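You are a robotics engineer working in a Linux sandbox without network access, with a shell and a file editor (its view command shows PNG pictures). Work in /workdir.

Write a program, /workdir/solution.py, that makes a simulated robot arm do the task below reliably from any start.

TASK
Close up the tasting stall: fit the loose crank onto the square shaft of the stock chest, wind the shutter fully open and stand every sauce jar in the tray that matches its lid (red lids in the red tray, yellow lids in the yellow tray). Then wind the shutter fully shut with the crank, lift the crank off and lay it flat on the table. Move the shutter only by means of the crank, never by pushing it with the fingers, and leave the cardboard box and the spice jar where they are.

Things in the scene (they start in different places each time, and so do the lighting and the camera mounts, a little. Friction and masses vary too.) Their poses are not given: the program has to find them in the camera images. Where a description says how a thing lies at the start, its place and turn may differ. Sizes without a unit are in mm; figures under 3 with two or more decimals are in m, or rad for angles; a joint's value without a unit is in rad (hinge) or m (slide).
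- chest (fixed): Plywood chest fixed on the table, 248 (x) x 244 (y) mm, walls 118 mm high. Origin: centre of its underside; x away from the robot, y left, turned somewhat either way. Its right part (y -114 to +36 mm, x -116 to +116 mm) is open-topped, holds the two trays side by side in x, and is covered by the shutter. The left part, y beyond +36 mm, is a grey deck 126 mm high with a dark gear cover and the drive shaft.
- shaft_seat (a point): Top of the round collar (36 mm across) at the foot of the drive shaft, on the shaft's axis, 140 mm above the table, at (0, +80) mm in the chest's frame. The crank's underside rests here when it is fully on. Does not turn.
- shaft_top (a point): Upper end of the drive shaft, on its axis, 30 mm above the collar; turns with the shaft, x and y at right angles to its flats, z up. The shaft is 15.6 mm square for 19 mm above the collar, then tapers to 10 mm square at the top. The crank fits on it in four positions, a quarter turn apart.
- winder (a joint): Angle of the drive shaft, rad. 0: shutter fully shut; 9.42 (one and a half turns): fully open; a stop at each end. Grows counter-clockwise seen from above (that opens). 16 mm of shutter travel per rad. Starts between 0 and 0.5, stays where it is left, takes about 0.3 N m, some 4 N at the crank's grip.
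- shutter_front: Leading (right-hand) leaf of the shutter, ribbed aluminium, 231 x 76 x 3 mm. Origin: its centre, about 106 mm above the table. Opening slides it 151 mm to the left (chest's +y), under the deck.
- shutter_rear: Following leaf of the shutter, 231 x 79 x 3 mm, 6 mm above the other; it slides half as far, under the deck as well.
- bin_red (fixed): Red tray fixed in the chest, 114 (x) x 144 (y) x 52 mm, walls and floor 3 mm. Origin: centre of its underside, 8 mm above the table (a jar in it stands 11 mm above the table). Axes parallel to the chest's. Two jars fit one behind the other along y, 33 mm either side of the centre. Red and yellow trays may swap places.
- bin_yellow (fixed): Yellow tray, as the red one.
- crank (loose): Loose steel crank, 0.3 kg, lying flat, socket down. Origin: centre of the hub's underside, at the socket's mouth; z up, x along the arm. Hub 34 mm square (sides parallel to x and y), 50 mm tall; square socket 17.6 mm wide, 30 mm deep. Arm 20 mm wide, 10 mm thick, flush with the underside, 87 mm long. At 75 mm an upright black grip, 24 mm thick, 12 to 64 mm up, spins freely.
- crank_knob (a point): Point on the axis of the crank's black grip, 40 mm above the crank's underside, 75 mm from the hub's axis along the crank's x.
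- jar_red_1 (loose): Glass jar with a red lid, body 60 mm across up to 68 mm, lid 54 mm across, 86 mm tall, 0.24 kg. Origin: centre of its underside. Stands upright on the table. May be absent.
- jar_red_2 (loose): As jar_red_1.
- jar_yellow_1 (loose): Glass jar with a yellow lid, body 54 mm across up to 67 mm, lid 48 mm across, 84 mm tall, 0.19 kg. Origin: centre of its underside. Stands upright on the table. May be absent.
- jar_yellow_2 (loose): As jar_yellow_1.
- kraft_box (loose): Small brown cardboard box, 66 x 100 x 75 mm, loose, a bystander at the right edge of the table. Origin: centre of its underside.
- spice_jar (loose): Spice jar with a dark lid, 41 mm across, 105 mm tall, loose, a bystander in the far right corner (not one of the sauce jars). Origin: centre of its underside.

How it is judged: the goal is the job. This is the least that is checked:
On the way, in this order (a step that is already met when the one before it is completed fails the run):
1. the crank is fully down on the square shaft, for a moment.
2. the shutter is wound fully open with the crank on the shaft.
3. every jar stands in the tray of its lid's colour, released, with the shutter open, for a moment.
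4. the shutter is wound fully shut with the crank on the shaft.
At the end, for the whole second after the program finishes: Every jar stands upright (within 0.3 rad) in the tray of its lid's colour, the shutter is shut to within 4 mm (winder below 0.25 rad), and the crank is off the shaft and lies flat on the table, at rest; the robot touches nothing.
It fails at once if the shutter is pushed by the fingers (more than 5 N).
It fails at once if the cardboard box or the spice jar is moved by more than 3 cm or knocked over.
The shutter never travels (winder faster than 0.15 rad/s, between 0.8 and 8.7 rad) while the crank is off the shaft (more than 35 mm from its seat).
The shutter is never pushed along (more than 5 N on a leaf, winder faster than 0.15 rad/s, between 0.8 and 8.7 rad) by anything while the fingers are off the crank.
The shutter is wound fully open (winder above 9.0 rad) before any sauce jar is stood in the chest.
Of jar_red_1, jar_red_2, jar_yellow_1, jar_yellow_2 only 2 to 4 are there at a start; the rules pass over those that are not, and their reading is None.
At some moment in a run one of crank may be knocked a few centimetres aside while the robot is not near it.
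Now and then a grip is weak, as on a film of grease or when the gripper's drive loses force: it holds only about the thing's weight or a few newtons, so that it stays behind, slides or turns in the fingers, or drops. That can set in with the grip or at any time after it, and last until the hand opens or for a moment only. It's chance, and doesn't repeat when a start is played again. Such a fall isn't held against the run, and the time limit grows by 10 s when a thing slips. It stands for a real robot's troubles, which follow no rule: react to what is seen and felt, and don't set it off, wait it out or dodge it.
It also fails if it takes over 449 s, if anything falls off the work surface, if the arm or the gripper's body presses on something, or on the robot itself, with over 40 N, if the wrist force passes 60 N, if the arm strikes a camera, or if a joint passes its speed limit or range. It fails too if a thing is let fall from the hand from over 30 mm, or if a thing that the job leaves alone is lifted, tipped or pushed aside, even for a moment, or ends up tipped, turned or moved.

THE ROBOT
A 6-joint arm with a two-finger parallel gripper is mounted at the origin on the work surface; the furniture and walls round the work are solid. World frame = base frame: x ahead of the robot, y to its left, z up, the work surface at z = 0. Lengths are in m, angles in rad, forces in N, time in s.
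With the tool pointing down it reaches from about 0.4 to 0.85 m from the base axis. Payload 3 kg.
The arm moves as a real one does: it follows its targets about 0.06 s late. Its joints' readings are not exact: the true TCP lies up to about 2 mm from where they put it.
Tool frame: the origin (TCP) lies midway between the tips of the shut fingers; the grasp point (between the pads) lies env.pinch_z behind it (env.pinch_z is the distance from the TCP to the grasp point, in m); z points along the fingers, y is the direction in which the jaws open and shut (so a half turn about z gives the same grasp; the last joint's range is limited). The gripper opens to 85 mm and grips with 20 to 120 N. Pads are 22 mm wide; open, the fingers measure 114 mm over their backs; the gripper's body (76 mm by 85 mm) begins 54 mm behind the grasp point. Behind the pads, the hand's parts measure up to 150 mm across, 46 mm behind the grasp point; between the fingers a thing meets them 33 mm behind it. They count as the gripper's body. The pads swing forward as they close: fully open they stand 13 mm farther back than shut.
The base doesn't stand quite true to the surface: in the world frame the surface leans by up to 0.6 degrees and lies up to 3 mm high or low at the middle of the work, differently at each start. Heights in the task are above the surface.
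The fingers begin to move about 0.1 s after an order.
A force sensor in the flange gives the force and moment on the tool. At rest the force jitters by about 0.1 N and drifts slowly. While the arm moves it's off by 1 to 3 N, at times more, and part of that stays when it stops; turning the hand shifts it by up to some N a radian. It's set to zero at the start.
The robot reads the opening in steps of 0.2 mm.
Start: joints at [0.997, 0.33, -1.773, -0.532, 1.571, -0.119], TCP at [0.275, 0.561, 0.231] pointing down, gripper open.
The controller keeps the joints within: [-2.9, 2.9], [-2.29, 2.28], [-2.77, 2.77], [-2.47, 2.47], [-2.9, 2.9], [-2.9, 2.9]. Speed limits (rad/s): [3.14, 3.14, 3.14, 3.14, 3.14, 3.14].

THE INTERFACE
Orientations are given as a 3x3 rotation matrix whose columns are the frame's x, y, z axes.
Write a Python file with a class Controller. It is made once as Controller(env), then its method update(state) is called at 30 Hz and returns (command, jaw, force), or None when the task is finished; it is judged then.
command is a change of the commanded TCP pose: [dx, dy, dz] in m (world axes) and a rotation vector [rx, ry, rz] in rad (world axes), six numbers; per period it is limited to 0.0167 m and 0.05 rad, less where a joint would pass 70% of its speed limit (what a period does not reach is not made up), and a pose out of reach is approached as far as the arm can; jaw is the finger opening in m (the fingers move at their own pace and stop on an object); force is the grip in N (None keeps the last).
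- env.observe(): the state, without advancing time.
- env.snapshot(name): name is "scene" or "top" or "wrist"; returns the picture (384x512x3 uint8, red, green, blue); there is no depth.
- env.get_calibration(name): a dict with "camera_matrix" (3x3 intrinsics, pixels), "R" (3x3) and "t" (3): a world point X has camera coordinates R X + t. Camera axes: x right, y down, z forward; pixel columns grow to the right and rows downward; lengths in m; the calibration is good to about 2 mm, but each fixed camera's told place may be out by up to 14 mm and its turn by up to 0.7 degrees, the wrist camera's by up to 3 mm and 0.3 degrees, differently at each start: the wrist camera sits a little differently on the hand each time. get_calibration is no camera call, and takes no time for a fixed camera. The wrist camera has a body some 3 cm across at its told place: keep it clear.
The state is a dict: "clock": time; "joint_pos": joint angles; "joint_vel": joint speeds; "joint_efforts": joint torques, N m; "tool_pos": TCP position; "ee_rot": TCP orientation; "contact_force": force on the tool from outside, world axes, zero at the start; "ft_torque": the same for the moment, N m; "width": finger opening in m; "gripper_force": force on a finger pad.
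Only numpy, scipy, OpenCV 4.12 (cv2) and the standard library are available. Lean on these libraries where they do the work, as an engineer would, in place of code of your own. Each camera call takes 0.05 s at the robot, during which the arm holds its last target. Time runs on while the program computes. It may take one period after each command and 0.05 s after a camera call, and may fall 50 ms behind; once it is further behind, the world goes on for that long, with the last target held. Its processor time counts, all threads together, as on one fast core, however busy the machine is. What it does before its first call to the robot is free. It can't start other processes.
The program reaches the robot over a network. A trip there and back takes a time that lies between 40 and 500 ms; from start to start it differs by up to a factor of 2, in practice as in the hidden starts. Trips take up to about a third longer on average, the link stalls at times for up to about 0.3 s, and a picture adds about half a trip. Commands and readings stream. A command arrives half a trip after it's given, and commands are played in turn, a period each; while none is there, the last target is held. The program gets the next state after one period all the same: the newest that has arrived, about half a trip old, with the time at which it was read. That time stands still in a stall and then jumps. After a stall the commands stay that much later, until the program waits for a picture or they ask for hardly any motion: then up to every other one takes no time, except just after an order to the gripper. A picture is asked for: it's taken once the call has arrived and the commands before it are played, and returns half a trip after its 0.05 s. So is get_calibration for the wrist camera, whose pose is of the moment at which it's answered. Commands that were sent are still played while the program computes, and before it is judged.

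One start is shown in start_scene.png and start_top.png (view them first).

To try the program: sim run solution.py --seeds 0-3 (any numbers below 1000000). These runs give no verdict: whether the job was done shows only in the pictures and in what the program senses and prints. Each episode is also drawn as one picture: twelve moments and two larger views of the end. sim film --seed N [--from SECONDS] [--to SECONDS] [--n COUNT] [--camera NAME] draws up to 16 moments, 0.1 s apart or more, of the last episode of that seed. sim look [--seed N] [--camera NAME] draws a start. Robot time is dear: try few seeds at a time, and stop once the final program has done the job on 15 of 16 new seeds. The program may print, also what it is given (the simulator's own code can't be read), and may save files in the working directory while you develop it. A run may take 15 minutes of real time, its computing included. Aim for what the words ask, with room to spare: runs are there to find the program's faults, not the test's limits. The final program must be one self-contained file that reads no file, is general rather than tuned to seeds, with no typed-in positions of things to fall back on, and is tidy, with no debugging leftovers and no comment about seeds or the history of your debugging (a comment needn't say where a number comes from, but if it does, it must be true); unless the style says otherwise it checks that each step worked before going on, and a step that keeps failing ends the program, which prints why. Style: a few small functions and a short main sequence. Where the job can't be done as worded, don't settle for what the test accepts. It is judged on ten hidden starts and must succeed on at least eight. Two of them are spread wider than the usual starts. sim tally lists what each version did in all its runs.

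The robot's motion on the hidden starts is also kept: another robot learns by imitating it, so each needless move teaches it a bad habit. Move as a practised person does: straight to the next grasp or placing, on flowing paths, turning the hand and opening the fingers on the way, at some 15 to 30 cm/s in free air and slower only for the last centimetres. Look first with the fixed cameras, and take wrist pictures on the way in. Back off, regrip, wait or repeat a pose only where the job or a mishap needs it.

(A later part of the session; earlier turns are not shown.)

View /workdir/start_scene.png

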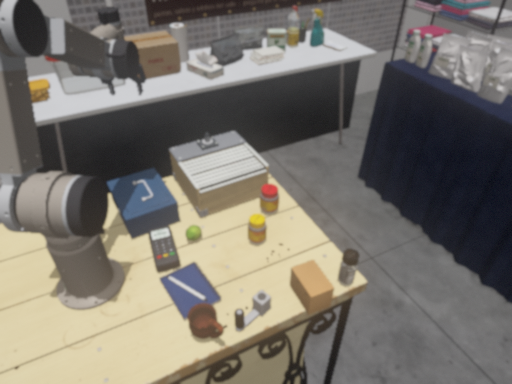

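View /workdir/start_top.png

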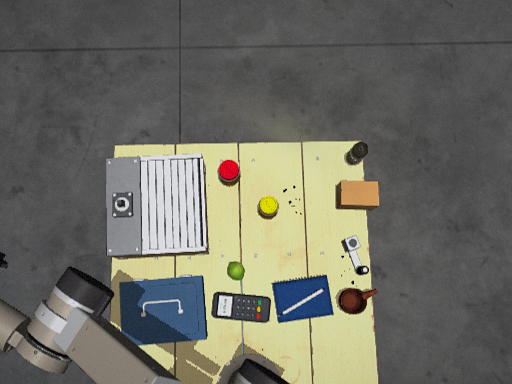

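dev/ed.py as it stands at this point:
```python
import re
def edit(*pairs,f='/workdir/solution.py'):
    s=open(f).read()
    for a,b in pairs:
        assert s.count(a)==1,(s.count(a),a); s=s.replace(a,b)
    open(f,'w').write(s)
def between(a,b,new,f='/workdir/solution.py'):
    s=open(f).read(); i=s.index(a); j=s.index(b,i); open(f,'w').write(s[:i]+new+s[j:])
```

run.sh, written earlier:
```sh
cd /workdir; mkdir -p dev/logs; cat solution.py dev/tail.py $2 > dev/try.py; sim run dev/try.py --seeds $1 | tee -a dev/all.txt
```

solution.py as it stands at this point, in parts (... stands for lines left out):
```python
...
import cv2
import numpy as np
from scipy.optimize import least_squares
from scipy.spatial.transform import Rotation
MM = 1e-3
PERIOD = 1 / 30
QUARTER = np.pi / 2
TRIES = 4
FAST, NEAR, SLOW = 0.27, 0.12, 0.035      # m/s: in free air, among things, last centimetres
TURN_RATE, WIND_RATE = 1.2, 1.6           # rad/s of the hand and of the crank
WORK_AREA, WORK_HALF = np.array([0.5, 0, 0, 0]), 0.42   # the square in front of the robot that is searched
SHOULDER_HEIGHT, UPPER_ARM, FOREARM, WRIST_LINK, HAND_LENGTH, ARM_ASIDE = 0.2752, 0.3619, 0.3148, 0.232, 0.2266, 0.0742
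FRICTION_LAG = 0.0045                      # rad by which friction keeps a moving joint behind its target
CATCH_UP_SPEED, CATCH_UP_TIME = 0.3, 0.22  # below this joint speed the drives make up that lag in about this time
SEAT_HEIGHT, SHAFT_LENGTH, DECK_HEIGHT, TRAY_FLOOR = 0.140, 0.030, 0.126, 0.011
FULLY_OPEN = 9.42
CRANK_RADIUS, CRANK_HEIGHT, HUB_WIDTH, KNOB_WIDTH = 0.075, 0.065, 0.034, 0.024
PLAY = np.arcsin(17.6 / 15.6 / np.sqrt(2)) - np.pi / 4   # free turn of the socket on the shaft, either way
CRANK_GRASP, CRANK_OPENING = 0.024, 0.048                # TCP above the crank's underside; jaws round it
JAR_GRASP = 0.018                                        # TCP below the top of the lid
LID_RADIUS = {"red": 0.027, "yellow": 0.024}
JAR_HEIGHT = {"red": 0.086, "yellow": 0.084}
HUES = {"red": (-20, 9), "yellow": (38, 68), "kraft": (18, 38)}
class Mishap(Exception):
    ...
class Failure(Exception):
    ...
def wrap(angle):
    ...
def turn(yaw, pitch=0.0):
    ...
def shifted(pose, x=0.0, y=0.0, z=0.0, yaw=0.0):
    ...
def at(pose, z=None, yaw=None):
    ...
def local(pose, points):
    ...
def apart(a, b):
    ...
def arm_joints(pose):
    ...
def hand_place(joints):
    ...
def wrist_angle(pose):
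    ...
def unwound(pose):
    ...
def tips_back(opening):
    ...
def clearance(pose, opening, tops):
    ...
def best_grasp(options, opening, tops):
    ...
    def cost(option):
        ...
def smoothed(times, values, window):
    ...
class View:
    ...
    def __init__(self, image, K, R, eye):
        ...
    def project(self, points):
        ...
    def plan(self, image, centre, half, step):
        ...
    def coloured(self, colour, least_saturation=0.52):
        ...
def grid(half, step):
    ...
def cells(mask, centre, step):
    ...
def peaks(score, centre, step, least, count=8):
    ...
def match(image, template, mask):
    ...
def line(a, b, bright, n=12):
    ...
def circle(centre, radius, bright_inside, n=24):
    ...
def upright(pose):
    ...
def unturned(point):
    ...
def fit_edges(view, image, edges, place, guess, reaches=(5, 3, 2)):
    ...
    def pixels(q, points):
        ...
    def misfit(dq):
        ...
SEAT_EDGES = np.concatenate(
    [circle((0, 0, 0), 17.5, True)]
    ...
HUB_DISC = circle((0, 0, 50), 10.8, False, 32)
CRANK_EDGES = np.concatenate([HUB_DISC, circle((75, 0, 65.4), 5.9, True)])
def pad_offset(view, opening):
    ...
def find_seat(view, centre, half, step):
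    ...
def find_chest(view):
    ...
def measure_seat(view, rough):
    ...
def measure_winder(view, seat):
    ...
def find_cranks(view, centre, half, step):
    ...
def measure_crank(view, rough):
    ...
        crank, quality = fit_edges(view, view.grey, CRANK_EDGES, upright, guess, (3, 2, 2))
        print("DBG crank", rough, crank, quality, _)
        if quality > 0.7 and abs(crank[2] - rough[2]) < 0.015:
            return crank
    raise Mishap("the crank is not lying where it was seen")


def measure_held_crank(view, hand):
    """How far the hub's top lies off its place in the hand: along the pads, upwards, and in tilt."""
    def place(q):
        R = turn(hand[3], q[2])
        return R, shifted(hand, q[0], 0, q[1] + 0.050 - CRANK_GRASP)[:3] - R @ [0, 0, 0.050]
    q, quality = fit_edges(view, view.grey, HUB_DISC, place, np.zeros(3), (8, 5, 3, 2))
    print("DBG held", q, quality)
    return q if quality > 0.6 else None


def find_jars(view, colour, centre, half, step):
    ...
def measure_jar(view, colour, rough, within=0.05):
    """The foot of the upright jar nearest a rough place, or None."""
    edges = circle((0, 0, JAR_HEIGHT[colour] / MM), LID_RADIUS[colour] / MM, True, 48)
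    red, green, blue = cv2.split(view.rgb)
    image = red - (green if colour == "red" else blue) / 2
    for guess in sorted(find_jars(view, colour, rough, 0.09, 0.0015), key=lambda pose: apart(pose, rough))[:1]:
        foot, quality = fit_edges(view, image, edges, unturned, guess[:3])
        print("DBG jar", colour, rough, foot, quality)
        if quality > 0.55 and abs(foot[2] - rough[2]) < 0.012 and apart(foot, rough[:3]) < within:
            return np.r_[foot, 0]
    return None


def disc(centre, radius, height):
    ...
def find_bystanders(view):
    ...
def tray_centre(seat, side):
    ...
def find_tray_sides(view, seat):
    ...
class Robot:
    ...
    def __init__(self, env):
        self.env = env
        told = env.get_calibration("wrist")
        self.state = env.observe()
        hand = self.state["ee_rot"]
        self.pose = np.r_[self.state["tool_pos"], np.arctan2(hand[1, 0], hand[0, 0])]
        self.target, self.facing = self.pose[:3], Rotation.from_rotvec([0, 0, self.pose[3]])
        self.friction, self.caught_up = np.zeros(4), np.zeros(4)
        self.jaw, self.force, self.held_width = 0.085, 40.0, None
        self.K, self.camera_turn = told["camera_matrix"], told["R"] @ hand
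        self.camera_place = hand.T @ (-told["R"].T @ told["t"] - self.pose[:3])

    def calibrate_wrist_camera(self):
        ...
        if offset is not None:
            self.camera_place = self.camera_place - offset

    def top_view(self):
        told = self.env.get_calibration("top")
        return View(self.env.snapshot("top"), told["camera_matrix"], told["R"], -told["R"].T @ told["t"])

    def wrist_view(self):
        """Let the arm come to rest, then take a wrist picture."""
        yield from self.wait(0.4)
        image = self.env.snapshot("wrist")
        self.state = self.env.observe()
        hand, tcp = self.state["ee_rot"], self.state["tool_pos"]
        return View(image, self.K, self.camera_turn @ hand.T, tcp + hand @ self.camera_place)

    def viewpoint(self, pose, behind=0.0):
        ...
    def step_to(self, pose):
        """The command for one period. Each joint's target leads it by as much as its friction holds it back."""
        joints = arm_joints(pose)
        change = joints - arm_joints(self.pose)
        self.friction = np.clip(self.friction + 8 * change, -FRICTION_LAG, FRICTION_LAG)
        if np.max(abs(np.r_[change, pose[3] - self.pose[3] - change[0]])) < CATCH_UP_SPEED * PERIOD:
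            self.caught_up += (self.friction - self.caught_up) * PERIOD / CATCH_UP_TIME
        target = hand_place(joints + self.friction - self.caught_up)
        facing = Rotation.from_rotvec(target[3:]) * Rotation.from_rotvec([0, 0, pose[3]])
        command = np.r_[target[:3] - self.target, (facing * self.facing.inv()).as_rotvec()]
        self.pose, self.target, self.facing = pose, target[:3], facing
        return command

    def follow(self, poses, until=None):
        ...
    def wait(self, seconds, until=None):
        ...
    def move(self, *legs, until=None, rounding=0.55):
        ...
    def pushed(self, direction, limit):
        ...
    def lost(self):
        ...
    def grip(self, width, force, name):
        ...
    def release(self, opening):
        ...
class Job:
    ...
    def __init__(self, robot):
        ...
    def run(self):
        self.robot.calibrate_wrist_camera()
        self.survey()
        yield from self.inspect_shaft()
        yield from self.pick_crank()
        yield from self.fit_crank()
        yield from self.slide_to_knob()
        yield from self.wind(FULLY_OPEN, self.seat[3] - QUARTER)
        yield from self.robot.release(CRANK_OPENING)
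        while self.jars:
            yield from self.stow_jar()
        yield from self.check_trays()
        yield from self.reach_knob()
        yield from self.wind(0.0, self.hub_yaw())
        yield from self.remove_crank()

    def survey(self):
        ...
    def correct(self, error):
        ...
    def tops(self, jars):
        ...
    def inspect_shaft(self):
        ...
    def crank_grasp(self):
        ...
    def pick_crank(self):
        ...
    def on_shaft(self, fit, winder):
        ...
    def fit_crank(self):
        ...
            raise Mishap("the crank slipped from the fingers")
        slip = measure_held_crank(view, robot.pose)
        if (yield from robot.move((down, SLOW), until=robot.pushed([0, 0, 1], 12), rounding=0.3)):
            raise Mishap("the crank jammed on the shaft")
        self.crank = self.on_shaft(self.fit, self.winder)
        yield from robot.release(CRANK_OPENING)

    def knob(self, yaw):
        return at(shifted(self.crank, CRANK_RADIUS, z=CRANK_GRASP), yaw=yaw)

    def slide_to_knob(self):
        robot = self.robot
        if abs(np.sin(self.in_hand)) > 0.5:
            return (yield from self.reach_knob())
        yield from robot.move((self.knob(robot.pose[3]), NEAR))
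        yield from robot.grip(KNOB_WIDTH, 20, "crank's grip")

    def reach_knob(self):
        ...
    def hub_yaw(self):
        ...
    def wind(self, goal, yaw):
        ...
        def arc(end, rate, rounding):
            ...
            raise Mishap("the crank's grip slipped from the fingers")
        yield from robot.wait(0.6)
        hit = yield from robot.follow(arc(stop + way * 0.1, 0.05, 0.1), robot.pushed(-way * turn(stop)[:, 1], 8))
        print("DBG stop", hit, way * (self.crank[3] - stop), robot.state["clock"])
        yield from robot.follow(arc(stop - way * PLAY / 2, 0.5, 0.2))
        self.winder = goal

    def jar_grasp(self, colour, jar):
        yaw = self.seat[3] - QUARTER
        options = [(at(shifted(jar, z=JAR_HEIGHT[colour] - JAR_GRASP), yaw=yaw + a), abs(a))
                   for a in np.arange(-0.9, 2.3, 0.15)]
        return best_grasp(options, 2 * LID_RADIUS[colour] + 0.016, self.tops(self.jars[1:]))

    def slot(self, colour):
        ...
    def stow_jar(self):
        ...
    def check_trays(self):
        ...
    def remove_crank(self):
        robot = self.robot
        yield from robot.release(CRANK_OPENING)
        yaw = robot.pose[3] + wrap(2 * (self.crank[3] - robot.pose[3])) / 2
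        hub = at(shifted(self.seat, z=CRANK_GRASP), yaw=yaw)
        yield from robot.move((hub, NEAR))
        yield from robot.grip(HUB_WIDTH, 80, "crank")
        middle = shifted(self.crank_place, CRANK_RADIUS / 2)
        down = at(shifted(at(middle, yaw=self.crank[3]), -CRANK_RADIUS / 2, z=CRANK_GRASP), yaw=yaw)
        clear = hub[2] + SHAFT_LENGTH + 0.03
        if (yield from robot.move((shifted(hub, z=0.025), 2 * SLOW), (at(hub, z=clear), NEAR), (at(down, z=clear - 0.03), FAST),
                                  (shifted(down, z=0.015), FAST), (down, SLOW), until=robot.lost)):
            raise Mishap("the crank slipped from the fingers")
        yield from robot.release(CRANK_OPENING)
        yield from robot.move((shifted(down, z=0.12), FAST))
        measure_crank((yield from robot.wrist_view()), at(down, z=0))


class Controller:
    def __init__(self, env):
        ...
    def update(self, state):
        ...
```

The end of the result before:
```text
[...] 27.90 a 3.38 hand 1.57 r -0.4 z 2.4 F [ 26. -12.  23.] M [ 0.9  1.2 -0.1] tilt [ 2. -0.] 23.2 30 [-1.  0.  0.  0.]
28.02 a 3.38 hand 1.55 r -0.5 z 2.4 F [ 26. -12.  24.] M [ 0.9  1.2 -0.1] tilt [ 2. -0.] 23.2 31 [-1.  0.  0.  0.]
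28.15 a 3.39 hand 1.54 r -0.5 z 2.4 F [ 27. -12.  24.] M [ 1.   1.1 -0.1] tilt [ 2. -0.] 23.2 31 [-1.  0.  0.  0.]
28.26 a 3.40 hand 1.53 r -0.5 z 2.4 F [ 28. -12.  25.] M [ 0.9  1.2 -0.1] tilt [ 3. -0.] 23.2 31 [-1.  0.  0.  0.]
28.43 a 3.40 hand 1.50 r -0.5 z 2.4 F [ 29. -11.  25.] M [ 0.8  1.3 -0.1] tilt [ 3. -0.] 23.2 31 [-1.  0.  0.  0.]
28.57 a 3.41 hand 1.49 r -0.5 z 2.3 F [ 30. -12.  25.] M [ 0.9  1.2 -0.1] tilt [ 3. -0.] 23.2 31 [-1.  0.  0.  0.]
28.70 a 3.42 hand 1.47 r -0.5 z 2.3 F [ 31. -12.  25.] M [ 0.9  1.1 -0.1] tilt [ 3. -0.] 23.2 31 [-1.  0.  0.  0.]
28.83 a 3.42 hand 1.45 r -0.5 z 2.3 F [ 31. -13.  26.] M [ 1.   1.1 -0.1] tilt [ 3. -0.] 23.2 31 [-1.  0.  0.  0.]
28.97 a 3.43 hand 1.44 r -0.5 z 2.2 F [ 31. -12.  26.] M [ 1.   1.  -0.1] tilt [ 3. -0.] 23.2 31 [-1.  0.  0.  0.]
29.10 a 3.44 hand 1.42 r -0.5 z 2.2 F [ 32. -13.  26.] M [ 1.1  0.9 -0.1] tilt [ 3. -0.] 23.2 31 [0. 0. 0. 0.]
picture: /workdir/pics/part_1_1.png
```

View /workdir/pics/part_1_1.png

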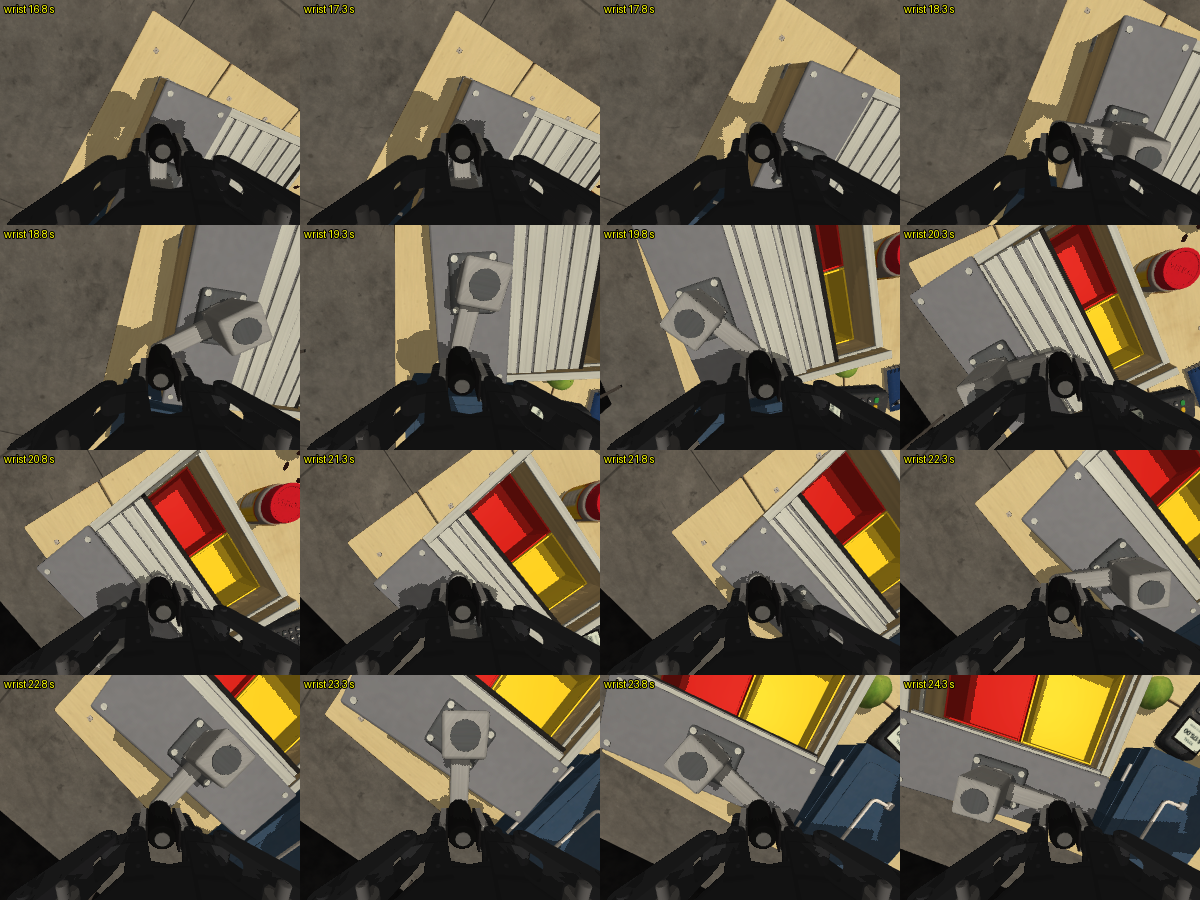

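```bash
cd /workdir; cat > dev/e3.py <<'E'
from ed import *
edit(("def measure_held_crank",'''def sagging(seat, yaw, sag):
    """Rotation and origin of the crank on the shaft when it has tipped over the collar's rim by sag."""
    return turn(yaw, sag), shifted(at(seat, yaw=yaw), 0.001 - 0.017 * sag, 0, 0.018 * sag)[:3]


def measure_seated_crank(view, seat, yaw):
    """Yaw and sag of the crank down on the shaft, or None if it is not seen there."""
    def fit(sag):
        R, origin = sagging(seat, yaw, sag)
        clear_of_hand = view.project(CRANK_EDGES[:, 0] @ R.T + origin)[:, 1] < 318
        return fit_edges(view, view.grey, CRANK_EDGES[clear_of_hand], lambda q: sagging(seat, *q), [yaw, sag], (8, 5, 3))
    (yaw2, sag), quality = max(map(fit, (0.03, 0.09)), key=lambda result: result[1])
    print("DBG seated", yaw2 - yaw, sag, quality)
    return (yaw2, sag) if quality > 0.3 and -0.04 < sag < 0.16 else None


def measure_held_crank'''),
("        foot, quality = fit_edges(view, image, edges, unturned, guess[:3])\n",
"        top = rough[2] + JAR_HEIGHT[colour]\n        (x, y, size), quality = fit_edges(view, image, edges, lambda q: (q[2] * np.eye(3), np.r_[q[:2], top]), [*guess[:2], 1])\n        foot = np.array([x, y, rough[2], 0])\n"),
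("circle((0, 0, JAR_HEIGHT[colour] / MM), LID","circle((0, 0, 0), LID"),
("rough, foot, quality)","rough, foot, size, quality)"),
("abs(foot[2] - rough[2]) < 0.012 and apart(foot, rough[:3]) < within:\n            return np.r_[foot, 0]","0.88 < size < 1.04 and apart(foot, rough) < within:\n            return foot"),
("Rotation.from_rotvec(target[3:]) * Rotation.from_rotvec([0, 0, pose[3]])",'Rotation.from_rotvec(target[3:]) * Rotation.from_euler("ZY", [pose[3], self.pitch])'),
("        self.friction, self.caught_up =","        self.pitch = 0.0\n        self.friction, self.caught_up ="),
("        joints = arm_joints(pose)\n","        if self.jaw > 0 and self.state[\"gripper_force\"] == 0:\n            self.pitch *= 0.85\n        joints = arm_joints(pose)\n"),
)
between('    def knob(self','    def jar_grasp','''    def grip_on_shaft(self, radius, width, force, name):
        """Grip the seated crank at a radius, see how it sags, and bring it level, just clear of the collar."""
        robot = self.robot
        yield from robot.grip(width, force, name)
        seen = measure_seated_crank((yield from robot.wrist_view(0)), self.seat, self.crank[3])
        if seen is None:
            raise Mishap("the crank is not down on the shaft")
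        R, origin = sagging(self.seat, *seen)
        self.crank = at(self.seat, yaw=seen[0])
        start = robot.pose
        level = at(shifted(self.crank, *(start[:3] - origin) @ R + [0, 0, 0.0015]), yaw=start[3])
        self.grip_offset = -local(level, shifted(self.crank, radius))
        for share in smoothed([0, PERIOD], [0, 1], 0.4):
            robot.pitch = -share * seen[1] * np.cos(start[3] - seen[0])
            yield robot.step_to(start + share * (level - start))

    def astride(self, radius):
        """The nearest hand pose with a finger on either side of the seated crank's arm, at a radius."""
        poses = [unwound(shifted(self.crank, radius, z=CRANK_GRASP, yaw=half)) for half in (0, np.pi)]
        return min(poses, key=lambda pose: abs(pose[3] - self.robot.pose[3]) + abs(wrist_angle(pose)) / 2)

    def take_knob(self):
        robot = self.robot
        robot.jaw = CRANK_OPENING
        knob = shifted(self.astride(CRANK_RADIUS + 0.002), z=-0.002)
        if apart(robot.pose, self.seat) < 0.005 and abs(knob[3] - robot.pose[3]) < 0.1:
            yield from robot.move((knob, NEAR))
        else:
            clear = self.seat[2] + CRANK_HEIGHT + 0.025
            yield from robot.move((at(robot.pose, z=max(clear, robot.pose[2])), NEAR), (at(knob, z=clear), FAST), (knob, NEAR))
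        yield from self.grip_on_shaft(CRANK_RADIUS, KNOB_WIDTH, 20, "crank's grip")

    def hub_yaw(self):
        yaws = [unwound(self.on_shaft(self.fit + half, 0))[3] for half in (0, np.pi)]
        return min(yaws, key=lambda yaw: abs(yaw - self.robot.pose[3]))

    def swing(self, end, rate, rounding, yaw=None):
        """Hand poses that take the crank round to an angle, while the hand turns towards a yaw.

        The joints stay slow enough for their drives to keep the hand true to the circle.
        """
        angles = np.linspace(self.crank[3], end, 40)
        joints = [arm_joints(shifted(at(self.seat, yaw=a), CRANK_RADIUS, z=CRANK_GRASP)) for a in angles]
        limit = 0.83 * CATCH_UP_SPEED
        spans = np.maximum(np.max(abs(np.diff(joints, axis=0)), axis=1) / limit, abs(np.diff(angles)) / rate)
        times = np.r_[0, np.cumsum(spans + 1e-6)]
        first = wrist_angle(self.robot.pose)
        last = (self.robot.pose[3] if yaw is None else yaw) - joints[-1][0]
        wrists = first + np.clip((last - first) / times[-1], -limit, limit) * times
        for angle, wrist in zip(smoothed(times, angles, rounding), smoothed(times, wrists, rounding)):
            self.crank = at(self.seat, yaw=angle)
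            knob = shifted(self.crank, CRANK_RADIUS)
            yield shifted(at(knob, yaw=wrist + arm_joints(knob)[0]), *self.grip_offset)

    def wind(self, goal, yaw):
        robot = self.robot
        way = np.sign(goal - self.winder)
        stop = self.on_shaft(self.fit, goal + way * PLAY)[3]
        if (yield from robot.follow(self.swing(stop - way * 0.1, WIND_RATE, 0.7, yaw), robot.lost)):
            raise Mishap("the crank's grip slipped from the fingers")
        yield from robot.wait(0.6)
        hit = yield from robot.follow(self.swing(stop + way * 0.2, 0.07, 0.1), robot.pushed(-way * turn(stop)[:, 1], 10))
        print("DBG stop", hit, way * (self.crank[3] - stop), robot.state["clock"])
        yield from robot.follow(self.swing(stop - way * PLAY, 0.8, 0.2))
        self.winder = goal

''')
between("        yaw = robot.pose[3] + wrap(2","        middle = shifted(self.crank_place",'''        yield from robot.move((self.astride(0.002), NEAR))
        yield from self.grip_on_shaft(0, HUB_WIDTH, 80, "crank")
        hub = robot.pose
''')
edit(("z=CRANK_GRASP), yaw=yaw)\n        clear","z=self.grip_offset[2]), yaw=hub[3])\n        clear"),("self.slide_to_knob()","self.take_knob()"),("self.reach_knob()","self.take_knob()"),
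("def wrist_view(self):","def wrist_view(self, rest=0.4):"),("self.wait(0.4)","self.wait(rest)"))
E
cd dev; python3 e3.py; cd ..; bash dev/run.sh 1; dev/x "overview(928373);pics(928373)"
```

View /workdir/dev/m.png

View /workdir/dev/m2.png

```text
seed 1: ran (78.5 s, 0.06 s of it while the program computed)
  peaks (forces smoothed over 0.04 s; joint_speed as a share of its limit): {'wrist_N': 29.48, 'joint_speed': 0.54}
  printed:
    DBG pad [-0.0011 -0.002  -0.0005] 0.9791666666666666
    DBG find_seat [np.float32(0.5427686), np.float32(0.38196564)]
    DBG jars [('red', array([ 0.548, -0.124,  0.   ,  0.   ])), ('red', array([ 0.468, -0.014,  0.   ,  0.   ]))]
    LOG 928373
    DBG find_seat [np.float32(0.59088176)]
    DBG seat [0.444  0.254  0.14   0.1204] [0.4526 0.239  0.1394 0.1343] 1.0
    DBG winder 0.4000000000000007
    DBG crank [ 0.4106 -0.133   0.      0.1077] [ 0.4121 -0.1346  0.0001  0.1023] 1.0 0.9150543
    DBG grip crank 9.1917 0.03268 79.51266512973234
    DBG held [-0.0012 -0.0009  0.0265] 1.0
    DBG grip crank's grip 16.5833 0.02322 21.873528622090816
    DBG seated -0.00010396116619570961 0.1407152134548144 1.0
    DBG stop False 0.1999999999999993 29.8917
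    DBG jar red [ 0.4781 -0.0306  0.      0.    ] [ 0.4806 -0.0287  0.      0.    ] 0.942502306897516 1.0
    DBG trays 0.999121 -0.74671566
    DBG grip jar 36.3083 0.052116 6.860926222325361
    DBG jar red [ 0.5581 -0.1406  0.      0.    ] [ 0.5607 -0.1416  0.      0.    ] 0.9377545272187566 1.0
    DBG grip jar 44.8083 0.050912 31.955084630772035
    DBG jar red [ 0.5097  0.1599  0.0104 -1.4365] [0.5106 0.1627 0.0104 0.    ] 0.9584488116720924 0.7083333333333334
    DBG jar red [ 0.5185  0.0945  0.0104 -1.4365] [0.5196 0.0958 0.0104 0.    ] 0.9490092011278354 0.7083333333333334
    DBG grip crank's grip 53.9333 0.023564 8.914774398053673
    DBG seated -0.0031115906289223005 0.1110204438421112 0.5
    DBG stop True 0.17999745202318645 67.2
    DBG grip crank 69.9667 0.032852 70.58576734503731
    DBG seated 0.0006617774400831389 0.150105087709444 0.875
    DBG crank [ 0.4122 -0.1358  0.      0.1343] [ 0.4122 -0.1365 -0.      0.13  ] 1.0 0.7685238
    The stall is closed up.
seed 1 drawn, picture: /workdir/pics/film_21_1.png
1 run
```

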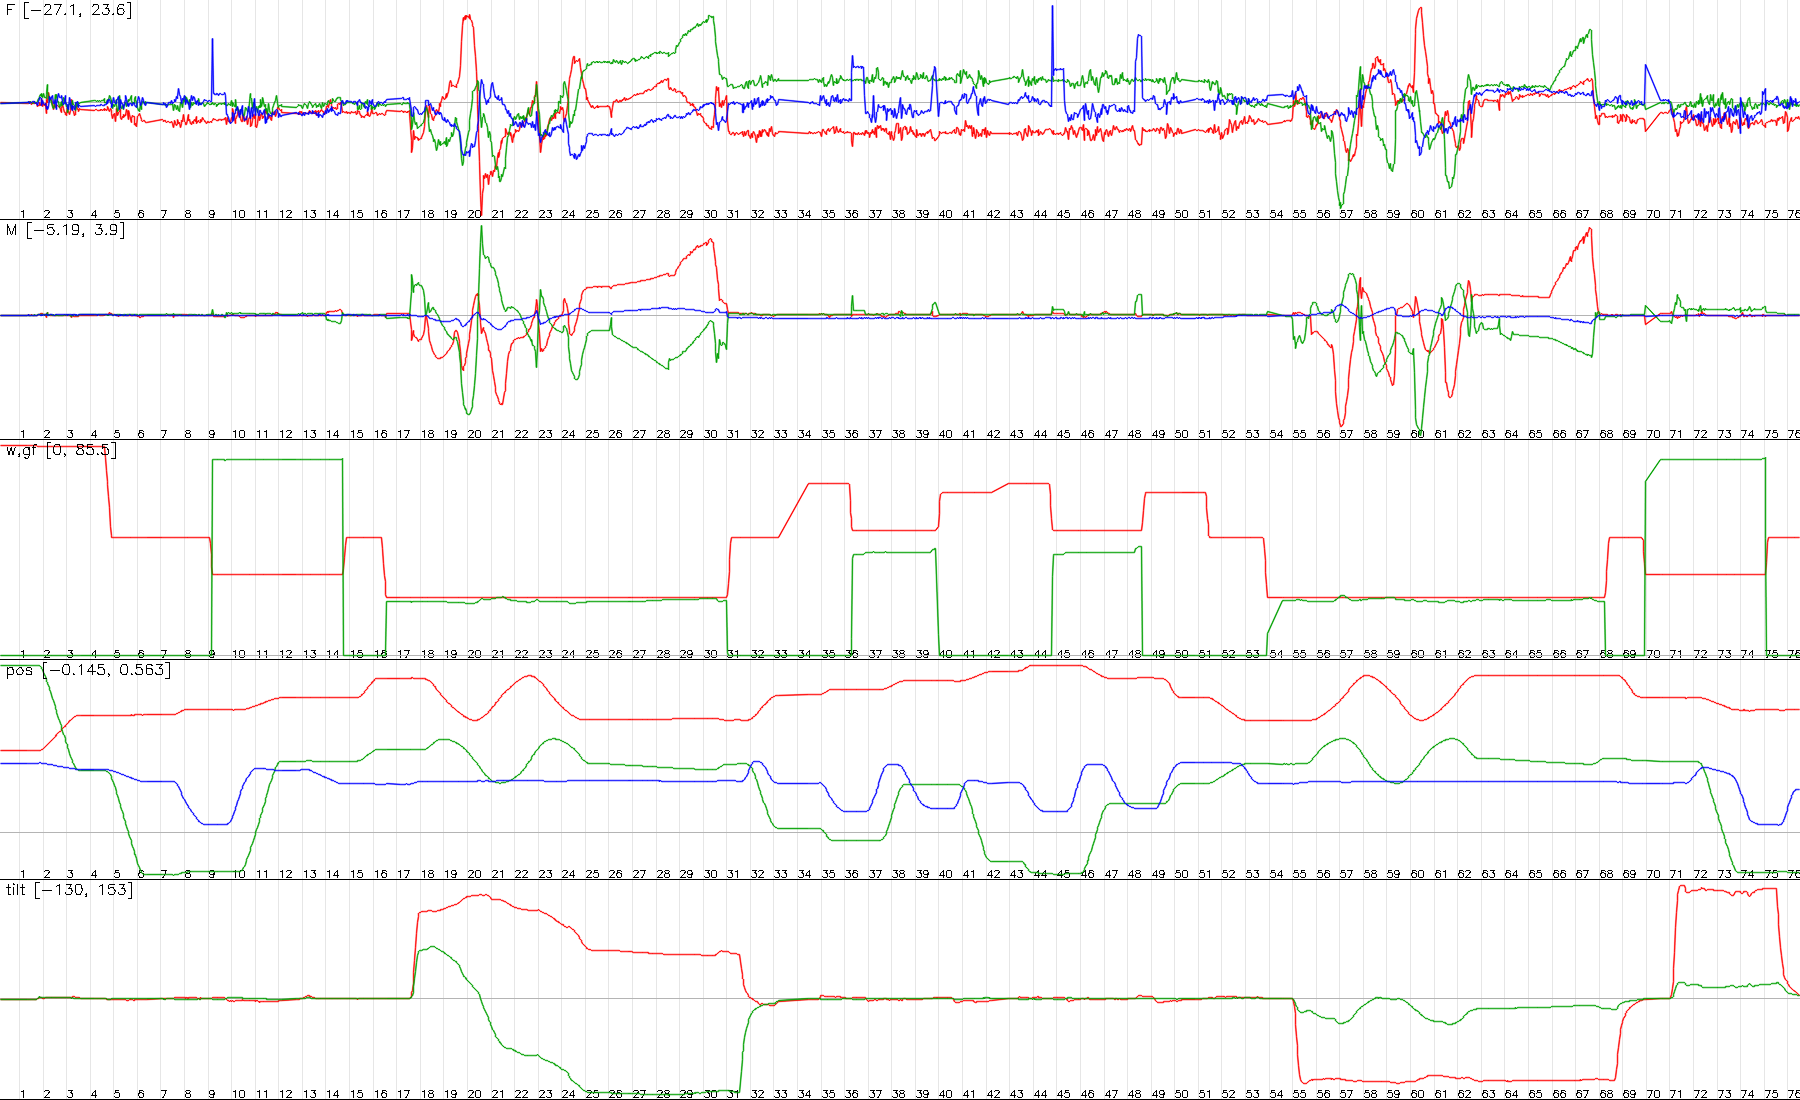

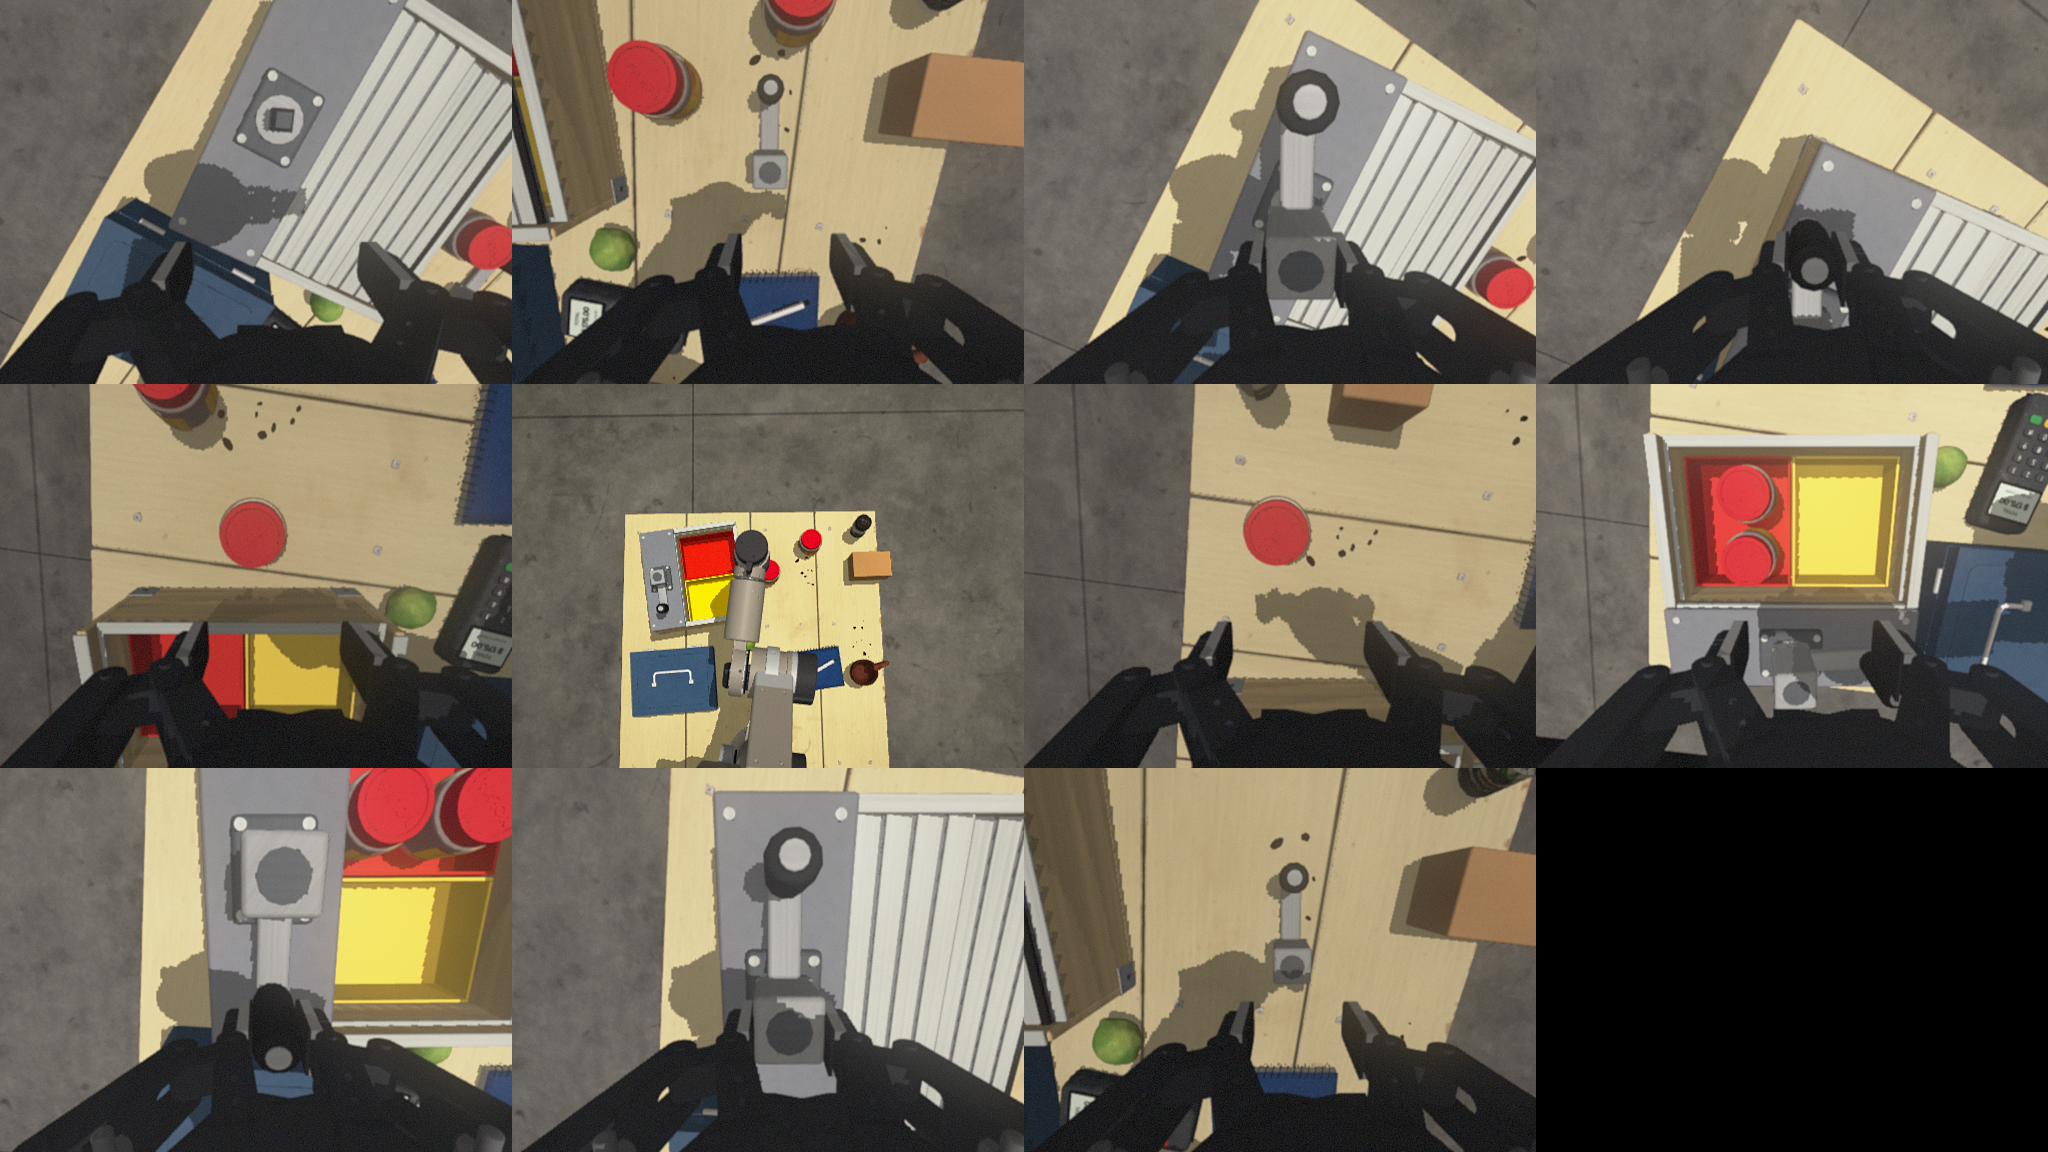

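```bash
cd /workdir; dev/x "
L,V=load(928373);V=[View(*v) for v in V];seat=np.array([0.4526,0.239,0.1394,0.1343])
for i,yaw in ((10,9.554),(11,.1343)):
    q,k=fit_edges(V[i],V[i].grey,CRANK_EDGES,lambda q:(turn(yaw+q[3],q[4]),shifted(at(seat,yaw=yaw),*q[:3])[:3]),[-.001,0,.002,0,.13],(8,5,3,2));print(q,k)
winding(928373,6)" | cut -c1-95 | awk 'NR<50 || (NR>66&&NR<112)'
```

```text
[-0.0001  0.0008  0.0008 -0.0126  0.0937] 0.8571428571428571
[-0.0013  0.0001  0.002  -0.0008  0.1443] 0.9464285714285714
17.52 a 0.53 hand -0.00 r 2.3 z -9.3 F [-2.  1.  1.] M [-0.1 -0.4 -0. ] tilt [-0.  0.] 23.2 22 
17.73 a 0.54 hand -0.01 r 2.5 z -6.7 F [-7.  1. -1.] M [-0.3  0.2 -0. ] tilt [39. -4.] 23.2 22 
17.94 a 0.56 hand -0.03 r 1.3 z -0.9 F [-10.  -0.  -3.] M [-0.2 -0.  -0. ] tilt [131.  -7.] 23.
18.12 a 0.57 hand -0.03 r 1.2 z -0.6 F [-9. -0. -2.] M [-0.1 -0.1 -0. ] tilt [134.  -7.] 23.2 2
18.35 a 0.66 hand -0.13 r 0.2 z -1.6 F [-5. -0.  1.] M [-0.1 -0.  -0. ] tilt [136. -19.] 23.2 2
18.54 a 0.92 hand -0.40 r 0.0 z -1.5 F [-10.  -2.  -1.] M [-0.4 -0.1 -0.2] tilt [127. -51.] 23.
18.74 a 1.22 hand -0.72 r -0.2 z -1.3 F [-11.  -2.  -2.] M [-0.3 -0.  -0.2] tilt [103. -89.] 23
18.92 a 1.47 hand -0.99 r -0.4 z -1.2 F [-10.  -1.  -3.] M [-0.3  0.1 -0.3] tilt [  76. -113.] 
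19.13 a 1.74 hand -1.30 r -0.4 z -1.0 F [-10.   1.  -5.] M [-0.5 -0.  -0.3] tilt [  38. -131.] 
19.34 a 1.96 hand -1.57 r -0.4 z -0.9 F [-8. -1. -6.] M [-0.3  0.2 -0.2] tilt [   2. -136.] 23.
19.52 a 2.15 hand -1.80 r -0.5 z -0.7 F [-5. -1. -6.] M [-0.3  0.2 -0.2] tilt [ -28. -134.] 23.
19.74 a 2.41 hand -2.11 r 0.3 z -0.7 F [-20.   0. -11.] M [-0.4  0.2 -0.5] tilt [ -73. -116.] 2
19.93 a 2.62 hand -2.38 r 0.9 z -0.2 F [-23.  -1. -13.] M [-0.3  0.5 -0.4] tilt [-104.  -92.] 2
20.12 a 2.87 hand -2.71 r 1.0 z 0.3 F [-20.  -3. -11.] M [-0.1  0.8 -0.2] tilt [-128.  -57.] 23
20.33 a 3.15 hand -3.09 r 0.6 z 0.7 F [-11.  -4.  -9.] M [-0.2  0.6  0.1] tilt [-139.  -11.] 23
20.52 a 3.40 hand 2.85 r -0.6 z 1.2 F [13. -6.  1.] M [0.2 0.4 0. ] tilt [-137.   31.] 23.2 22 
20.73 a 3.75 hand 2.39 r -1.0 z 0.8 F [17. -8.  1.] M [ 0.4  0.3 -0.2] tilt [-107.   91.] 23.2 
20.94 a 4.08 hand 1.96 r -0.9 z 0.7 F [ 16. -10.   1.] M [ 0.8  0.1 -0.3] tilt [-56. 129.] 23.2
21.13 a 4.37 hand 1.59 r -0.9 z 0.5 F [ 18. -11.   2.] M [ 1.  -0.4 -0.5] tilt [ -2. 141.] 23.2
21.32 a 4.63 hand 1.27 r -1.1 z 1.2 F [ 19. -12.   1.] M [ 1.  -0.6 -0.6] tilt [ 45. 137.] 23.2
21.49 a 4.85 hand 1.01 r -1.4 z 1.8 F [ 17. -11.  -0.] M [ 0.8 -1.  -0.6] tilt [ 80. 123.] 23.2
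21.73 a 5.12 hand 0.67 r -0.9 z 1.8 F [  4. -10.  -2.] M [ 0.7 -0.7 -0.3] tilt [112.  91.] 23.2
21.93 a 5.34 hand 0.41 r -0.7 z 1.7 F [-1. -8. -5.] M [ 0.5 -1.  -0.2] tilt [128.  60.] 23.2 22
22.12 a 5.55 hand 0.17 r -0.6 z 1.8 F [-3. -7. -6.] M [ 0.2 -1.1 -0.2] tilt [139.  28.] 23.2 22
22.33 a 5.83 hand -0.14 r -0.6 z 2.1 F [-3. -5. -4.] M [ 0.1 -1.2 -0.2] tilt [141. -15.] 23.2 2
22.52 a 6.12 hand -0.44 r -0.7 z 2.3 F [-3. -4. -5.] M [ 0.  -1.3 -0.1] tilt [130. -56.] 23.2 2
22.73 a 0.17 hand -0.79 r -0.8 z 2.5 F [-2. -3. -6.] M [-0.1 -1.3 -0. ] tilt [104. -96.] 23.2 2
22.93 a 0.49 hand -1.11 r -1.1 z 2.5 F [ 6.  1. -3.] M [-0.7 -1.2  0.2] tilt [  69. -123.] 23.2
23.14 a 0.83 hand -1.46 r 0.1 z 1.3 F [-12.   2.  -9.] M [-0.8 -0.5 -0.4] tilt [  20. -141.] 23
23.32 a 1.10 hand -1.74 r 0.2 z 0.8 F [-10.   4.  -7.] M [-1.  -0.4 -0.3] tilt [ -21. -140.] 23
23.52 a 1.40 hand -2.07 r 0.1 z 0.5 F [-4.  3. -8.] M [-0.9 -0.1 -0.2] tilt [ -66. -124.] 23.2 
23.72 a 1.65 hand -2.36 r 0.0 z 0.3 F [-2.  4. -6.] M [-1.3 -0.  -0.1] tilt [-97. -99.] 23.2 22
23.93 a 1.90 hand -2.65 r -0.1 z 0.3 F [ 0.  1. -6.] M [-0.9  0.3 -0. ] tilt [-121.  -66.] 23.2
24.13 a 2.12 hand -2.91 r -0.4 z 0.6 F [ 7.  1. -4.] M [-1.   0.8  0. ] tilt [-133.  -33.] 23.2
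24.32 a 2.33 hand 3.11 r -0.1 z 1.3 F [ -7.  -1. -11.] M [-0.6  0.4  0. ] tilt [-143.    2.] 23
24.52 a 2.56 hand 2.81 r 0.2 z 1.5 F [-11.  -4. -13.] M [-0.3  0.7  0.2] tilt [-138.   44.] 23.
24.73 a 2.83 hand 2.46 r 0.1 z 1.9 F [ -9.  -7. -12.] M [0.  0.8 0.3] tilt [-115.   86.] 23.2 2
24.93 a 3.09 hand 2.12 r -0.2 z 1.9 F [ -4.  -8. -10.] M [0.2 0.8 0.2] tilt [-79. 119.] 23.2 21
25.11 a 3.23 hand 1.94 r -0.4 z 1.8 F [-2. -9. -8.] M [0.4 0.7 0.1] tilt [-55. 131.] 23.2 22 [-
25.32 a 3.27 hand 1.89 r -0.4 z 1.8 F [ -1. -10.  -8.] M [0.5 0.7 0.1] tilt [-49. 134.] 23.2 22
25.53 a 3.27 hand 1.89 r -0.4 z 1.7 F [ -1. -10.  -8.] M [0.5 0.7 0.1] tilt [-48. 134.] 23.2 22
25.73 a 3.27 hand 1.89 r -0.4 z 1.7 F [ -0. -10.  -8.] M [0.5 0.7 0.1] tilt [-48. 134.] 23.2 22
25.93 a 3.27 hand 1.89 r -0.4 z 1.7 F [ -1. -10.  -8.] M [0.6 0.7 0.1] tilt [-49. 134.] 23.2 22
26.12 a 3.28 hand 1.88 r -0.4 z 1.6 F [  1. -10.  -8.] M [0.6 0.9 0.1] tilt [-47. 135.] 23.2 22
26.34 a 3.29 hand 1.86 r -0.3 z 1.6 F [ -2. -10.  -8.] M [0.6 0.8 0.2] tilt [-44. 136.] 23.2 22
26.53 a 3.31 hand 1.84 r -0.3 z 1.6 F [-2. -9. -8.] M [0.4 1.  0.2] tilt [-42. 136.] 23.2 22 [-
26.73 a 3.32 hand 1.83 r -0.3 z 1.5 F [-3. -9. -6.] M [0.5 1.  0.2] tilt [-40. 137.] 23.2 22 [-
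30.33 a 3.54 hand 1.61 r -0.2 z 0.6 F [ -2. -22.  -0.] M [0.8 1.1 0.1] tilt [ -5. 138.] 23.2 23
55.00 a 3.27 hand -3.14 r 1.7 z -9.2 F [4. 0. 3.] M [-0.   0.8 -0. ] tilt [ 0. -0.] 23.2 22 [0.
55.19 a 3.26 hand -3.13 r 1.9 z -7.2 F [ 0. -1.  3.] M [0.1 1.2 0. ] tilt [64.  4.] 23.2 22 [-1
55.40 a 3.26 hand -3.13 r 1.7 z -4.9 F [-1.  1.  3.] M [-0.  1.  0.] tilt [114.   5.] 23.2 22 [
55.60 a 3.25 hand -3.12 r 1.0 z -3.7 F [3. 0. 1.] M [ 0.   0.7 -0. ] tilt [115.   4.] 23.2 22 [
55.80 a 3.11 hand -2.95 r -0.2 z -1.2 F [ 5.  7. -1.] M [-0.2  0.5  0. ] tilt [109.  21.] 23.2 
55.99 a 2.85 hand -2.66 r -0.2 z -1.3 F [ 4.  6. -1.] M [-0.2  0.4  0. ] tilt [99. 51.] 23.2 22
56.20 a 2.57 hand -2.35 r -0.2 z -1.2 F [ 0.  6. -2.] M [-0.2  0.5  0.1] tilt [78. 79.] 23.2 22
56.38 a 2.36 hand -2.12 r -0.2 z -1.3 F [-2.  7. -3.] M [-0.4  0.4  0.1] tilt [58. 95.] 23.2 22
56.60 a 2.13 hand -1.88 r -0.2 z -1.3 F [-6.  9. -3.] M [-0.6  0.2  0.1] tilt [ 34. 106.] 23.2 
56.80 a 1.91 hand -1.66 r 0.1 z -1.5 F [-13.   7.  -3.] M [-0.4  0.6  0.3] tilt [  9. 111.] 23.
56.98 a 1.72 hand -1.47 r 0.8 z -2.2 F [-24.   7.  -3.] M [-0.6  0.5  0.5] tilt [-17. 111.] 23.
57.20 a 1.47 hand -1.23 r 1.0 z -2.7 F [-22.   7.  -3.] M [-0.6  0.8  0.4] tilt [-43. 106.] 23.
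57.38 a 1.22 hand -1.00 r 1.1 z -2.7 F [-19.   8.  -1.] M [-0.6 -0.   0.2] tilt [-66.  93.] 23.
57.59 a 0.91 hand -0.73 r 1.0 z -2.3 F [-13.   7.  -3.] M [-0.4 -0.4  0. ] tilt [-86.  74.] 23.
57.79 a 0.61 hand -0.46 r 0.6 z -1.4 F [-2.  5. -1.] M [-0.  -0.4 -0.1] tilt [-99.  51.] 23.2 2
58.00 a 0.25 hand -0.15 r 0.5 z -1.0 F [0. 6. 1.] M [-0.1 -0.9 -0.1] tilt [-110.   19.] 23.2 22
58.20 a 6.21 hand 0.14 r 0.5 z -1.2 F [4. 5. 4.] M [ 0.  -0.9 -0.1] tilt [-111.  -13.] 23.2 23 
58.40 a 5.91 hand 0.40 r 0.3 z -1.0 F [9. 3. 5.] M [ 0.3 -0.6  0. ] tilt [-104.  -41.] 23.2 23 
58.60 a 5.65 hand 0.64 r 0.0 z -0.7 F [12.  2.  7.] M [ 0.4 -0.5  0.1] tilt [-90. -65.] 23.2 23
58.80 a 5.41 hand 0.86 r -0.2 z -0.8 F [13.  1.  6.] M [ 0.5 -0.6  0.2] tilt [-72. -84.] 23.2 2
59.00 a 5.19 hand 1.08 r -0.4 z -0.9 F [15. -0.  6.] M [ 0.7 -0.5  0.3] tilt [-51. -99.] 23.2 2
59.20 a 4.96 hand 1.30 r -0.6 z -1.1 F [17.  0.  7.] M [ 0.6 -0.3  0.3] tilt [ -26. -109.] 23.2
59.40 a 4.72 hand 1.54 r -0.2 z -1.5 F [ 2. -0.  5.] M [0.8 0.3 0. ] tilt [  -1. -114.] 23.2 23
59.59 a 4.46 hand 1.82 r -0.2 z -1.6 F [-1.  0.  2.] M [ 0.7  0.3 -0. ] tilt [  29. -109.] 23.2
59.78 a 4.16 hand 2.16 r -0.3 z -1.3 F [-3.  0. -0.] M [ 0.7  0.6 -0. ] tilt [ 62. -93.] 23.2 2
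60.00 a 3.82 hand 2.55 r -0.3 z -1.3 F [-4.  2. -3.] M [ 0.5  0.8 -0. ] tilt [ 93. -63.] 23.2 2
60.17 a 3.55 hand 2.86 r -0.2 z -1.3 F [-6.  4. -5.] M [ 0.2  1.3 -0. ] tilt [107. -31.] 23.2 2
60.40 a 3.23 hand -3.04 r 0.7 z -0.8 F [-23.   4. -13.] M [0.  1.3 0.2] tilt [109.  10.] 23.2 2
60.59 a 2.95 hand -2.72 r 0.5 z -1.0 F [-15.   5.  -8.] M [-0.3  1.2  0.2] tilt [100.  45.] 23.
60.77 a 2.70 hand -2.44 r -0.0 z -0.6 F [-8.  6. -7.] M [-0.5  0.9  0.2] tilt [82. 69.] 23.2 22
60.99 a 2.44 hand -2.16 r -0.2 z -0.8 F [-6.  7. -6.] M [-0.5  0.5  0.2] tilt [60. 90.] 23.2 22
61.20 a 2.21 hand -1.91 r -0.3 z -0.8 F [-2.  7. -6.] M [-0.6  0.4  0.1] tilt [ 37. 102.] 23.2 
61.40 a 1.98 hand -1.68 r -0.4 z -0.7 F [-2.  8. -6.] M [-0.8  0.   0.1] tilt [ 13. 108.] 23.2 
61.59 a 1.77 hand -1.47 r 0.4 z -1.4 F [-18.   7.  -6.] M [-0.5  0.2  0.3] tilt [-13. 110.] 23.
61.79 a 1.54 hand -1.25 r 0.6 z -1.7 F [-18.   6.  -5.] M [-0.3  0.2  0.3] tilt [-38. 105.] 23.
61.99 a 1.26 hand -1.00 r 0.5 z -1.6 F [-14.   7.  -4.] M [-0.4 -0.2  0.1] tilt [-62.  92.] 23.
62.20 a 0.95 hand -0.71 r 0.3 z -1.0 F [-8.  5. -4.] M [-0.  -0.6 -0. ] tilt [-84.  71.] 23.2 2
62.40 a 0.63 hand -0.43 r 0.0 z -0.3 F [-1.  6. -4.] M [-0.1 -0.7 -0.1] tilt [-98.  47.] 23.2 2
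62.60 a 0.31 hand -0.15 r 0.5 z -0.4 F [-7.  5. -2.] M [-0.  -0.6 -0.1] tilt [-107.   18.] 23.2
62.78 a 0.14 hand -0.00 r 0.4 z -1.0 F [2. 4. 3.] M [ 0.1 -0.5 -0.1] tilt [-111.    2.] 23.2 22
63.00 a 0.11 hand 0.03 r 0.6 z -1.1 F [-0.  4.  2.] M [ 0.1 -0.5 -0.1] tilt [-112.   -2.] 23.2 
63.20 a 0.10 hand 0.03 r 0.5 z -1.2 F [1. 4. 3.] M [ 0.1 -0.5 -0.1] tilt [-111.   -2.] 23.2 22 
63.40 a 0.10 hand 0.03 r 0.6 z -1.2 F [1. 4. 3.] M [ 0.1 -0.5 -0.1] tilt [-111.   -2.] 23.2 22 
63.59 a 0.10 hand 0.03 r 0.5 z -1.3 F [1. 4. 3.] M [ 0.1 -0.5 -0.1] tilt [-111.   -2.] 23.2 22
```

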